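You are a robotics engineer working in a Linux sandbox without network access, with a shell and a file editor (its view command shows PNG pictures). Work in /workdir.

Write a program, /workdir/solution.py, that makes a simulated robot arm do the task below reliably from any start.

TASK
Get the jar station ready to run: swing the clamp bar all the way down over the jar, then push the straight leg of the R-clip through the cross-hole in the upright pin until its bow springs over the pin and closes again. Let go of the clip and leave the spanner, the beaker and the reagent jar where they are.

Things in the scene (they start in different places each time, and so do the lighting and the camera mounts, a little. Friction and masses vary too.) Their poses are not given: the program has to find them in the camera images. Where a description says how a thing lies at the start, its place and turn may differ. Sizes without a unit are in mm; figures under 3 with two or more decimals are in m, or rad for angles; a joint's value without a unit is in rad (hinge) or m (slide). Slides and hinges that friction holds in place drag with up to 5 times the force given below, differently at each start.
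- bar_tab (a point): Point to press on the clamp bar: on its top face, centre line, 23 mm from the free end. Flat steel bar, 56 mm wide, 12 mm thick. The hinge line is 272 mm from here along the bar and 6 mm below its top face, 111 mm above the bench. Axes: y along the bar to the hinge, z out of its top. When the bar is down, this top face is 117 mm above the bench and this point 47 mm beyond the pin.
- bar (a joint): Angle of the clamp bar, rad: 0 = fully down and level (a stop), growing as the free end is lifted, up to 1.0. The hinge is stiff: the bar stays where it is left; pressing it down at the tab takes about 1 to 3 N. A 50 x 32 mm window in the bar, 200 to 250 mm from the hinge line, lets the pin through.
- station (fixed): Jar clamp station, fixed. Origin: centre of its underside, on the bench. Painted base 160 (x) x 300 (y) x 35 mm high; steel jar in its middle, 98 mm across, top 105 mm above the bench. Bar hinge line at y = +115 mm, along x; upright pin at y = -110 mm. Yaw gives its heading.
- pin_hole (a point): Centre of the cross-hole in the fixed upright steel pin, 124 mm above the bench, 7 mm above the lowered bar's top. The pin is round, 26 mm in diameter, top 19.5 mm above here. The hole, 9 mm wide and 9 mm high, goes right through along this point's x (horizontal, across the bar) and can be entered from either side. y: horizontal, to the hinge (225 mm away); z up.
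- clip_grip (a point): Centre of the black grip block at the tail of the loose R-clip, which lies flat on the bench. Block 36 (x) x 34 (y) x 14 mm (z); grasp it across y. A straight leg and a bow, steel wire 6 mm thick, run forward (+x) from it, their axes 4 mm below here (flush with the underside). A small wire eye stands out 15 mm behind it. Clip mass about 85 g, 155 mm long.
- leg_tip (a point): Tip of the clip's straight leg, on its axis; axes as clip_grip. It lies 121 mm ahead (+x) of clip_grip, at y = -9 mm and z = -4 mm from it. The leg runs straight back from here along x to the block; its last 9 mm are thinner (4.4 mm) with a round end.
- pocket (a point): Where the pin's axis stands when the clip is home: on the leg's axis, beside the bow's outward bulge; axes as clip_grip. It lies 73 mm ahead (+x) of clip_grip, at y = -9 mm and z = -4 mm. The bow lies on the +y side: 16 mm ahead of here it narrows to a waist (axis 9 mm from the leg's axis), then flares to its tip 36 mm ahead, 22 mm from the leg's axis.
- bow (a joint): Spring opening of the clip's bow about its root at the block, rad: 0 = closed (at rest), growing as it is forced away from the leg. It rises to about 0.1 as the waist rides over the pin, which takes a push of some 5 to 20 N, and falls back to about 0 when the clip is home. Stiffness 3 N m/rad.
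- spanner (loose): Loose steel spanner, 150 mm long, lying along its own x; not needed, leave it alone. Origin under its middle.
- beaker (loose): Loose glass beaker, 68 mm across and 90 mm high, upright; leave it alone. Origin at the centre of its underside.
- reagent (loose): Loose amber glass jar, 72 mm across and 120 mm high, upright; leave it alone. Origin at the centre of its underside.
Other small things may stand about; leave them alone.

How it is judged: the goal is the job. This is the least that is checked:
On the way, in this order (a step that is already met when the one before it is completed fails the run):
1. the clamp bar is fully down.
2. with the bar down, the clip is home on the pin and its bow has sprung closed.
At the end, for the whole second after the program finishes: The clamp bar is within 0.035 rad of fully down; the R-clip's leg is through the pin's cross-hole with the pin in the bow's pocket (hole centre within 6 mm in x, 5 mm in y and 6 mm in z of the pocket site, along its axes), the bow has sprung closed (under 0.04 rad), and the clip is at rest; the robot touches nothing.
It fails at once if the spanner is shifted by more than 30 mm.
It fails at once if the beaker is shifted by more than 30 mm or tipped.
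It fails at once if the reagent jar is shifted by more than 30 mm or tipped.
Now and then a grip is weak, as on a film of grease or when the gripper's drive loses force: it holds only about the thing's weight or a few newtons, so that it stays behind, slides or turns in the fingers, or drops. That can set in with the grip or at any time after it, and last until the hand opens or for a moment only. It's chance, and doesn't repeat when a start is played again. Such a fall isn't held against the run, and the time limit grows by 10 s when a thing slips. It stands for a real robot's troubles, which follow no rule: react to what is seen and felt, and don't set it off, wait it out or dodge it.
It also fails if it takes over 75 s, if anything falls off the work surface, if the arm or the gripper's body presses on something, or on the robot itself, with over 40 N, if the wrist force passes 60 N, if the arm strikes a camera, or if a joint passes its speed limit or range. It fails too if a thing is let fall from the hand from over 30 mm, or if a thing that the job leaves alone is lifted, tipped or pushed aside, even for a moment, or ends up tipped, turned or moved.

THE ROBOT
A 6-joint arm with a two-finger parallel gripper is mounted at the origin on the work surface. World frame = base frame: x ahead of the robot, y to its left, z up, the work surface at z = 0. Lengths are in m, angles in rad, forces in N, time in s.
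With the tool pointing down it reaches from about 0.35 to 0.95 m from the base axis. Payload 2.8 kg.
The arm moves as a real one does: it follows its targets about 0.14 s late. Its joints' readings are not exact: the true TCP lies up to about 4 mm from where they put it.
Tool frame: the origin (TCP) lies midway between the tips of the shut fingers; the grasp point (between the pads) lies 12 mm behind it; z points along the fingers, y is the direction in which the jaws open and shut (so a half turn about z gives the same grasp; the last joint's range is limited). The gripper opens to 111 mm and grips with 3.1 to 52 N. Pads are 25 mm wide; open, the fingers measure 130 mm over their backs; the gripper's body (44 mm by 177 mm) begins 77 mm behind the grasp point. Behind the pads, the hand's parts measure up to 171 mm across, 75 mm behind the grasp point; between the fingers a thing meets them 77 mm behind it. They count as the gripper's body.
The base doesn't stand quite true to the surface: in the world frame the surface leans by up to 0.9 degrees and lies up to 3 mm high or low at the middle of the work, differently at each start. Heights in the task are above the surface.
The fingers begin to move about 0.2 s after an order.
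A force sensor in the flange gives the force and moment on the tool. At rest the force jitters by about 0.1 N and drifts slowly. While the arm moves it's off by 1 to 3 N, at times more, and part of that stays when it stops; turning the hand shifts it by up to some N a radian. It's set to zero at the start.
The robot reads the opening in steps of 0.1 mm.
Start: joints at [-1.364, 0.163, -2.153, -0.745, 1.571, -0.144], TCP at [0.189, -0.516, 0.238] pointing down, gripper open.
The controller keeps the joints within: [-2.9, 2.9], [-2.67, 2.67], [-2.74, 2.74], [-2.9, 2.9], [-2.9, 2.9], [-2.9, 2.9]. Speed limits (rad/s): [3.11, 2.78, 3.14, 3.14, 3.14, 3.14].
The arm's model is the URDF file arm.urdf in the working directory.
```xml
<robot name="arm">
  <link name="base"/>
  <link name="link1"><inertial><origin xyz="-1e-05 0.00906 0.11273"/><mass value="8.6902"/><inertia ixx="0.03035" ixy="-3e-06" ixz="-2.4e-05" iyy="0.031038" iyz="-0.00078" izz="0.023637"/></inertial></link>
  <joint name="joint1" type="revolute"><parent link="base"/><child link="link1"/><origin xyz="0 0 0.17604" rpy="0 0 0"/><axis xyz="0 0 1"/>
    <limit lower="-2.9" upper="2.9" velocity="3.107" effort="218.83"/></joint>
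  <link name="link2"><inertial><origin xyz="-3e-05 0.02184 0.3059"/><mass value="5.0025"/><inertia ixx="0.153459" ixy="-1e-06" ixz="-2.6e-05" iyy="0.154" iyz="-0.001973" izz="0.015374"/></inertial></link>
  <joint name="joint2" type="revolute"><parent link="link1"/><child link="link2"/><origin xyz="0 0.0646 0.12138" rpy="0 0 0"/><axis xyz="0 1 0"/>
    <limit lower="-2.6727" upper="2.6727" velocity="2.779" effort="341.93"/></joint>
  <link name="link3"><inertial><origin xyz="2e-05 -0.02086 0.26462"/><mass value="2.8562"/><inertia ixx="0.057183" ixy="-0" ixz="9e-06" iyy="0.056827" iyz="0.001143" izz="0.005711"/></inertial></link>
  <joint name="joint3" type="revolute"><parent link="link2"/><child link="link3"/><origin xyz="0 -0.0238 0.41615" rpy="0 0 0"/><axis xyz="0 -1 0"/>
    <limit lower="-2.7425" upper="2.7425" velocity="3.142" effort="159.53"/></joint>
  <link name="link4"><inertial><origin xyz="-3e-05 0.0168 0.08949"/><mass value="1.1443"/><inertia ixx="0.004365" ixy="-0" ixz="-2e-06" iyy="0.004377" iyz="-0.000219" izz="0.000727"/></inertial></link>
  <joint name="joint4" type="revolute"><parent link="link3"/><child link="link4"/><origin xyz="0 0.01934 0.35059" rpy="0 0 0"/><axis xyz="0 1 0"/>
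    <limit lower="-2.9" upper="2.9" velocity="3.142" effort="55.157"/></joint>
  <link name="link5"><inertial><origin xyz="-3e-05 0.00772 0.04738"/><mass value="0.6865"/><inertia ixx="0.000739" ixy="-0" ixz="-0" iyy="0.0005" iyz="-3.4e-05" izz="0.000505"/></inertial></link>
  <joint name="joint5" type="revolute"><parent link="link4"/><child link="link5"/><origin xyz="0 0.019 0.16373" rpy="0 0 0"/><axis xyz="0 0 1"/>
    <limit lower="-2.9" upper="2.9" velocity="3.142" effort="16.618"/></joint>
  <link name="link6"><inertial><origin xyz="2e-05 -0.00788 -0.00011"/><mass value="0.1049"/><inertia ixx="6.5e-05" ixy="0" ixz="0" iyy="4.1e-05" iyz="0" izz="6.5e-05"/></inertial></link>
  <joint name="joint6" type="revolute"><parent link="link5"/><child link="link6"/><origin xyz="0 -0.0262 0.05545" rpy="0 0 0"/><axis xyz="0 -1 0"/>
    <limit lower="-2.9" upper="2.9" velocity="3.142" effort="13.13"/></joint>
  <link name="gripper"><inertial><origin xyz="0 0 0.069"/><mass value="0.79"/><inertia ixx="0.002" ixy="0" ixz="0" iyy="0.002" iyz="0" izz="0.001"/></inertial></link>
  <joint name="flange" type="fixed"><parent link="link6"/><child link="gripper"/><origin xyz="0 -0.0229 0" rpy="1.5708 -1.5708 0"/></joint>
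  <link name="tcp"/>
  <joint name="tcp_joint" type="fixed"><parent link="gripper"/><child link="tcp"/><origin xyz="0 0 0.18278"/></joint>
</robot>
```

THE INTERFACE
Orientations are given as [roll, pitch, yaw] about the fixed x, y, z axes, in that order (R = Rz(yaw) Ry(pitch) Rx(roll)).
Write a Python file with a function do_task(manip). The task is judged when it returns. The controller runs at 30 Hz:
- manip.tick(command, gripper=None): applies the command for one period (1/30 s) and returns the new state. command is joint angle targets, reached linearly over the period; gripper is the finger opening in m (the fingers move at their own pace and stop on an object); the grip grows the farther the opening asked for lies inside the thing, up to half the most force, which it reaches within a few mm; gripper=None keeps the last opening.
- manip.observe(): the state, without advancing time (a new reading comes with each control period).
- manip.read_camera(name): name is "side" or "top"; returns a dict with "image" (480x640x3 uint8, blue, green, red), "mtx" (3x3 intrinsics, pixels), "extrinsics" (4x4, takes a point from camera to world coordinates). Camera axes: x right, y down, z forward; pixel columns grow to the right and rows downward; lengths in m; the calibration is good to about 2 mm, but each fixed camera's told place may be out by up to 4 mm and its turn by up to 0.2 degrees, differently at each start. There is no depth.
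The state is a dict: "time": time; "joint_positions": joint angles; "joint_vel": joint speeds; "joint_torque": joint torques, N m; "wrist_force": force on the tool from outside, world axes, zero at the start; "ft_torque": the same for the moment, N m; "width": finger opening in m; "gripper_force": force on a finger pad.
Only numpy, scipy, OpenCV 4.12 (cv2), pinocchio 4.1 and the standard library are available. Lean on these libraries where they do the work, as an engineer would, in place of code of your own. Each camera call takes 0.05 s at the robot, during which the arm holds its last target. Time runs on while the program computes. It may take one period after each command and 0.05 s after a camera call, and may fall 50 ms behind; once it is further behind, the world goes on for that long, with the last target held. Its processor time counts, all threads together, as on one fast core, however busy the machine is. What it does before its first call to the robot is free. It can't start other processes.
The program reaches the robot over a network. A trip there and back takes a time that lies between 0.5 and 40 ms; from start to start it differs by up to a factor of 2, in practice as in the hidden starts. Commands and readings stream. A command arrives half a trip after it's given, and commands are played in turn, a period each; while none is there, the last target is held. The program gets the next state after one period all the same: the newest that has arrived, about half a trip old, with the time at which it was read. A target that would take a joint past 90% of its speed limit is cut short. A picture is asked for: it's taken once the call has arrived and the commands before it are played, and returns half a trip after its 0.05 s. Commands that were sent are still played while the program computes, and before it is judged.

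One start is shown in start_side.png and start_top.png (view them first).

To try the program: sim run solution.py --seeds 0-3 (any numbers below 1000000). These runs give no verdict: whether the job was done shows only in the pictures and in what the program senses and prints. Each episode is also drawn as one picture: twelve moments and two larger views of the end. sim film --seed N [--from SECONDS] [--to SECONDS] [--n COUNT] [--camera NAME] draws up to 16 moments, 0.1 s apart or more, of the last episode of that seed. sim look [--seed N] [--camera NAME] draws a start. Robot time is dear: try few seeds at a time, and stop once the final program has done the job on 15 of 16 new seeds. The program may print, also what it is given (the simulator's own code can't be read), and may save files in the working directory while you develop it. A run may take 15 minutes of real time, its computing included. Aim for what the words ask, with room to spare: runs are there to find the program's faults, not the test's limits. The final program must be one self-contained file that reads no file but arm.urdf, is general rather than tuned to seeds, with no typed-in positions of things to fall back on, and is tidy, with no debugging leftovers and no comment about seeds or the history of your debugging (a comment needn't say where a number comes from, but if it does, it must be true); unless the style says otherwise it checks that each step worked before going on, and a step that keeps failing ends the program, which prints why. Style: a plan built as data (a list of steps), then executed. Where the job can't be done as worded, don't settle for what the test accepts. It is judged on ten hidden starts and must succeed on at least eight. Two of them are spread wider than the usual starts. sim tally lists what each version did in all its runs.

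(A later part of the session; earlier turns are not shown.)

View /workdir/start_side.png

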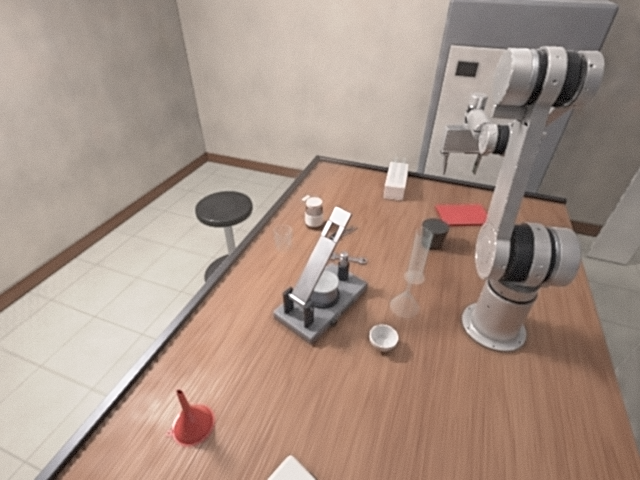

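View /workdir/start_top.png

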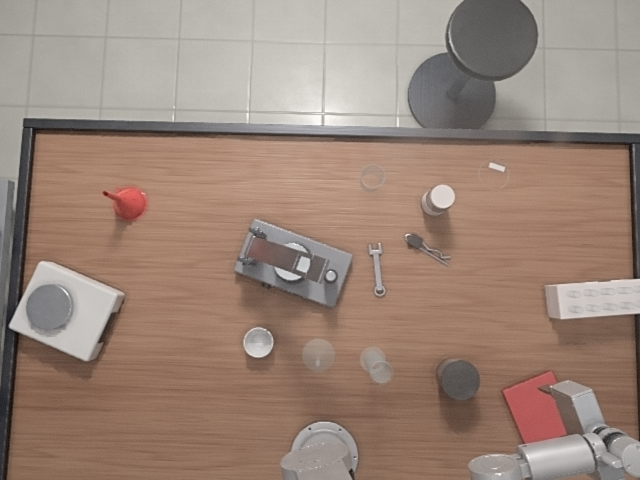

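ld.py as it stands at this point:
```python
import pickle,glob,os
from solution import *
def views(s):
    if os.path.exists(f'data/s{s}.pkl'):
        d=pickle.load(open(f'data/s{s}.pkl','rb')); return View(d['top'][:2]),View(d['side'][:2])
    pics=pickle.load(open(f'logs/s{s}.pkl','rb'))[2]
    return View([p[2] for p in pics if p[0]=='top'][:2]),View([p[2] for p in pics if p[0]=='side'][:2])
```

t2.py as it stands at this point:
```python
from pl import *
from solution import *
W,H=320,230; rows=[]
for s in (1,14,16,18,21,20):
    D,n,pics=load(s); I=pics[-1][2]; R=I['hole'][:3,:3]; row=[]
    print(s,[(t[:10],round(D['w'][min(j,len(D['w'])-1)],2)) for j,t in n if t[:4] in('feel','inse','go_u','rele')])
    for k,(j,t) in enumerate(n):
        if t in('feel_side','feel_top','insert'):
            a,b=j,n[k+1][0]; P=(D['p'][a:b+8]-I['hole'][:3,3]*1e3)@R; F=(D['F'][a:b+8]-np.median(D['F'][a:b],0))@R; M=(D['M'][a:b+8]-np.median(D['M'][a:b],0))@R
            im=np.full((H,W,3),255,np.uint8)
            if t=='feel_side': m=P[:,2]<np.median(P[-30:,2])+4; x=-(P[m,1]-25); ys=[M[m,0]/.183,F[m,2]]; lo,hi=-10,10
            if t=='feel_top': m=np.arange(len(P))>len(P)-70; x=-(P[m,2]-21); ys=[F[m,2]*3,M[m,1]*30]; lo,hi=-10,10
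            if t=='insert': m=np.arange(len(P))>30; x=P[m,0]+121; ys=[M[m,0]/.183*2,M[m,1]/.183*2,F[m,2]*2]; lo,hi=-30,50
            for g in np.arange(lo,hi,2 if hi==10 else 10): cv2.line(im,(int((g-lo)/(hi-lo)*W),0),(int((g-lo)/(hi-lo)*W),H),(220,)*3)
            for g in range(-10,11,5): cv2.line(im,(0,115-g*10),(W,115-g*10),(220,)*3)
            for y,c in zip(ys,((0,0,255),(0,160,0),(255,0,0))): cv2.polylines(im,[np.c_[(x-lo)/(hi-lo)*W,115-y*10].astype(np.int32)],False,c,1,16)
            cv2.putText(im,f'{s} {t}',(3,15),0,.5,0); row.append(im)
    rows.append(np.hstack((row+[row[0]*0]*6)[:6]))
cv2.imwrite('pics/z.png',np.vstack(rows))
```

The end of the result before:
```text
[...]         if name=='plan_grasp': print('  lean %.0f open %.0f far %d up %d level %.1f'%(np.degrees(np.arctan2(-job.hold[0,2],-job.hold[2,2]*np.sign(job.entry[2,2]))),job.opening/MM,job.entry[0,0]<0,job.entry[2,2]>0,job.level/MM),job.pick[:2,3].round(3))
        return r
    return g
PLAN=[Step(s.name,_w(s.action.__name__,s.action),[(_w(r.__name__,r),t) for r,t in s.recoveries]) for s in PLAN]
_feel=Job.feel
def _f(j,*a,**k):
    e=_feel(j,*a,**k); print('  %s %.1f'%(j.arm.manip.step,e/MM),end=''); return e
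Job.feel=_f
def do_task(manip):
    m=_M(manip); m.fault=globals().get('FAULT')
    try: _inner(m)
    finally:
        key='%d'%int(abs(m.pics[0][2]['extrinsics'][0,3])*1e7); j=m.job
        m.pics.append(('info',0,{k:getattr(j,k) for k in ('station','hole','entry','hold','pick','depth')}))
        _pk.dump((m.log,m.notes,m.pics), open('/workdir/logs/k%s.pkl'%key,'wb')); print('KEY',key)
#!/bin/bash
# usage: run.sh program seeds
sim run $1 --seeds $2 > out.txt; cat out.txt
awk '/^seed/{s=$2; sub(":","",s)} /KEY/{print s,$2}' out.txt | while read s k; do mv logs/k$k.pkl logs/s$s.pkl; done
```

```bash
cd /workdir && python3 tg.py; cat > t2.py <<'E'
from ld import *
ims=[]
for s in (4,5,13,27,30,28):
    t,sd=views(s)
    if os.path.exists(f'data/s{s}.pkl'):
        d=pickle.load(open(f'data/s{s}.pkl','rb')); ims.append(d['top'][0]['image'])
    else:
        pics=pickle.load(open(f'logs/s{s}.pkl','rb'))[2]; ims.append([p[2] for p in pics if p[0]=='top'][0]['image'])
cv2.imwrite('pics/y.png',np.vstack([np.hstack(ims[:3]),np.hstack(ims[3:])]))
E
python3 t2.py; sim tally | tail -8
```

View /workdir/pics/y.png

```text
0 [ 0.69 -0.27] [ 0.8  -0.12] lean 0 open 80 far 1 up 1 35 ['33', '114', '56'] 0.81 0.62
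1 [ 0.65 -0.28] [ 0.76 -0.07] lean -8 open 80 far 1 up 1 20 ['32', '87', '54'] 0.73 0.75
2 [ 0.69 -0.29] [ 0.78 -0.08] lean -0 open 80 far 1 up 1 55 ['33', '112', '56'] 0.83 0.64
3 [ 0.73 -0.27] [ 0.74 -0.04] lean -0 open 80 far 1 up 1 23 ['32', '43', '44'] 0.80 0.61
4 [0.31 0.18] [ 0.77 -0.1 ] lean -0 open 80 far 1 up 1 21 ['32', '113', '56'] 0.87 0.61
5 [0.31 0.18] [ 0.77 -0.07] lean -8 open 80 far 1 up 1 20 ['31', '80', '55'] 0.82 0.71
6 [0.31 0.18] [ 0.81 -0.1 ] lean 16 open 80 far 0 up 1 23 ['40', '52', '45'] 0.96 1.30
7 [ 0.73 -0.28] [ 0.74 -0.13] lean -0 open 80 far 1 up 1 58 ['32', '114', '56'] 0.84 0.44
8 [0.31 0.18] [ 0.73 -0.05] lean 16 open 80 far 0 up 1 14[ 0.55 -0.02  0.12] ['36', '83', '46'] 0.64 1.11
9 [ 0.68 -0.27] [ 0.81 -0.1 ] lean -0 open 80 far 1 up 1 10[ 0.28 -0.15  0.22] ['32', '114', '56'] 0.60 1.21
10 [ 0.7  -0.22] [ 0.78 -0.08] lean 40 open 80 far 0 up 1 10[ 0.28 -0.14  0.22] ['33', '87', '44'] 0.62 1.61
11 [ 0.74 -0.27] [ 0.74 -0.11] lean -0 open 80 far 1 up 1 55 ['32', '114', '56'] 0.67 0.50
12 [ 0.71 -0.29] [ 0.78 -0.1 ] lean -16 open 80 far 0 up 1 9[ 0.27 -0.15  0.22] ['29', '28', '32'] 0.65 1.22
13 [ 0.71 -0.31] [ 0.77 -0.12] lean 40 open 70 far 1 up 1 0[ 0.75 -0.15  0.09] ['33', '54', '52'] 0.93 1.55
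14 [ 0.72 -0.32] [ 0.76 -0.04] lean 24 open 80 far 1 up 1 17 ['37', '112', '61'] 1.15 1.81
15 [ 0.69 -0.27] [ 0.71 -0.07] lean -8 open 80 far 1 up 1 15[ 0.27 -0.14  0.22] ['31', '105', '55'] 1.20 1.12
16 [0.31 0.18] [ 0.8  -0.09] lean 0 open 70 far 1 up 1 0[ 0.47 -0.33  0.01] ['33', '114', '56'] 1.07 1.96
17 [ 0.67 -0.28] [ 0.77 -0.12] lean -16 open 80 far 1 up 1 49 ['30', '115', '55'] 1.04 1.13
18 [ 0.68 -0.3 ] [ 0.75 -0.13] lean 0 open 80 far 0 up 1 56 ['32', '98', '42'] 0.65 0.36
19 [0.31 0.18] [ 0.76 -0.1 ] lean -0 open 80 far 1 up 1 47 ['32', '113', '55'] 0.73 0.70
20 [ 0.71 -0.3 ] [ 0.73 -0.06] lean 0 open 80 far 1 up 1 44 ['32', '54', '56'] 1.14 0.69
21 [0.32 0.19] [ 0.79 -0.11] lean 24 open 80 far 1 up 1 21 ['40', '98', '64'] 1.04 1.69
22 [ 0.7  -0.23] [ 0.72 -0.07] lean 16 open 80 far 1 up 1 27 ['36', '43', '50'] 0.81 0.78
23 [0.27 0.41] [ 0.74 -0.08] lean -8 open 80 far 1 up 1 21 ['36', '104', '59'] 0.59 0.70
24 [ 0.66 -0.27] [ 0.74 -0.04] lean 0 open 80 far 1 up 1 19 ['33', '113', '56'] 0.92 0.70
25 [ 0.72 -0.3 ] [ 0.75 -0.08] lean 0 open 80 far 1 up 1 45 ['32', '81', '56'] 0.91 0.41
26 [ 0.71 -0.27] [ 0.74 -0.08] lean -0 open 80 far 1 up 1 60 ['32', '44', '56'] 0.75 0.75
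27 [ 0.69 -0.29] [ 0.71 -0.07] lean 48 open 62 far 1 up 1 0[ 0.66 -0.27  0.08] ['30', '64', '46'] 1.06 2.42
28 [0.31 0.18] [ 0.77 -0.11] lean -40 open 70 far 1 up 1 4[0.6  0.15 0.09] ['32', '114', '56'] 1.13 2.50
29 [ 0.67 -0.24] [ 0.72 -0.09] lean -40 open 80 far 1 up 1 22 ['32', '114', '56'] 1.02 2.54
30 [0.31 0.18] [ 0.74 -0.08] lean 16 open 80 far 1 up 1 4[ 0.71 -0.11  0.09] ['37', '75', '59'] 0.94 2.18
31 [ 0.7  -0.24] [ 0.76 -0.13] lean -0 open 80 far 1 up 1 63 ['32', '114', '56'] 0.49 0.36
32 [ 0.7  -0.26] [ 0.78 -0.06] lean 0 open 80 far 1 up 1 49 ['32', '112', '56'] 0.46 0.39
33 [ 0.72 -0.25] [ 0.7  -0.03] lean 0 open 80 far 1 up 1 42 ['34', '79', '56'] 0.59 0.33
12 0.043000000000000003
25 0.018000000000000002
27 0.051000000000000004
31 0.049
23 None
version 7, f2.py: 1 runs, on seeds 23; peak wrist force 27 N, highest fall 0 mm, largest shift of a thing to be left alone 0 mm
version 8, f3.py: 1 runs, on seeds 24; peak wrist force 28 N, highest fall 0 mm, largest shift of a thing to be left alone 0 mm
version 9, f4.py: 1 runs, on seeds 25; peak wrist force 30 N, highest fall 0 mm, largest shift of a thing to be left alone 0 mm
version 10, f2.py: 1 runs, on seeds 23; peak wrist force 27 N, highest fall 3 mm, largest shift of a thing to be left alone 0 mm
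version 11, f3.py: 1 runs, on seeds 24; peak wrist force 37 N, highest fall 36 mm, largest shift of a thing to be left alone 0 mm
version 12, f4.py: 1 runs, on seeds 25; peak wrist force 30 N, highest fall 1 mm, largest shift of a thing to be left alone 0 mm
version 13, dev.py: 8 runs, on seeds 26-33; peak wrist force 28 N, highest fall 3 mm, largest shift of a thing to be left alone 2 mm
The program as it stands hasn't run.
```

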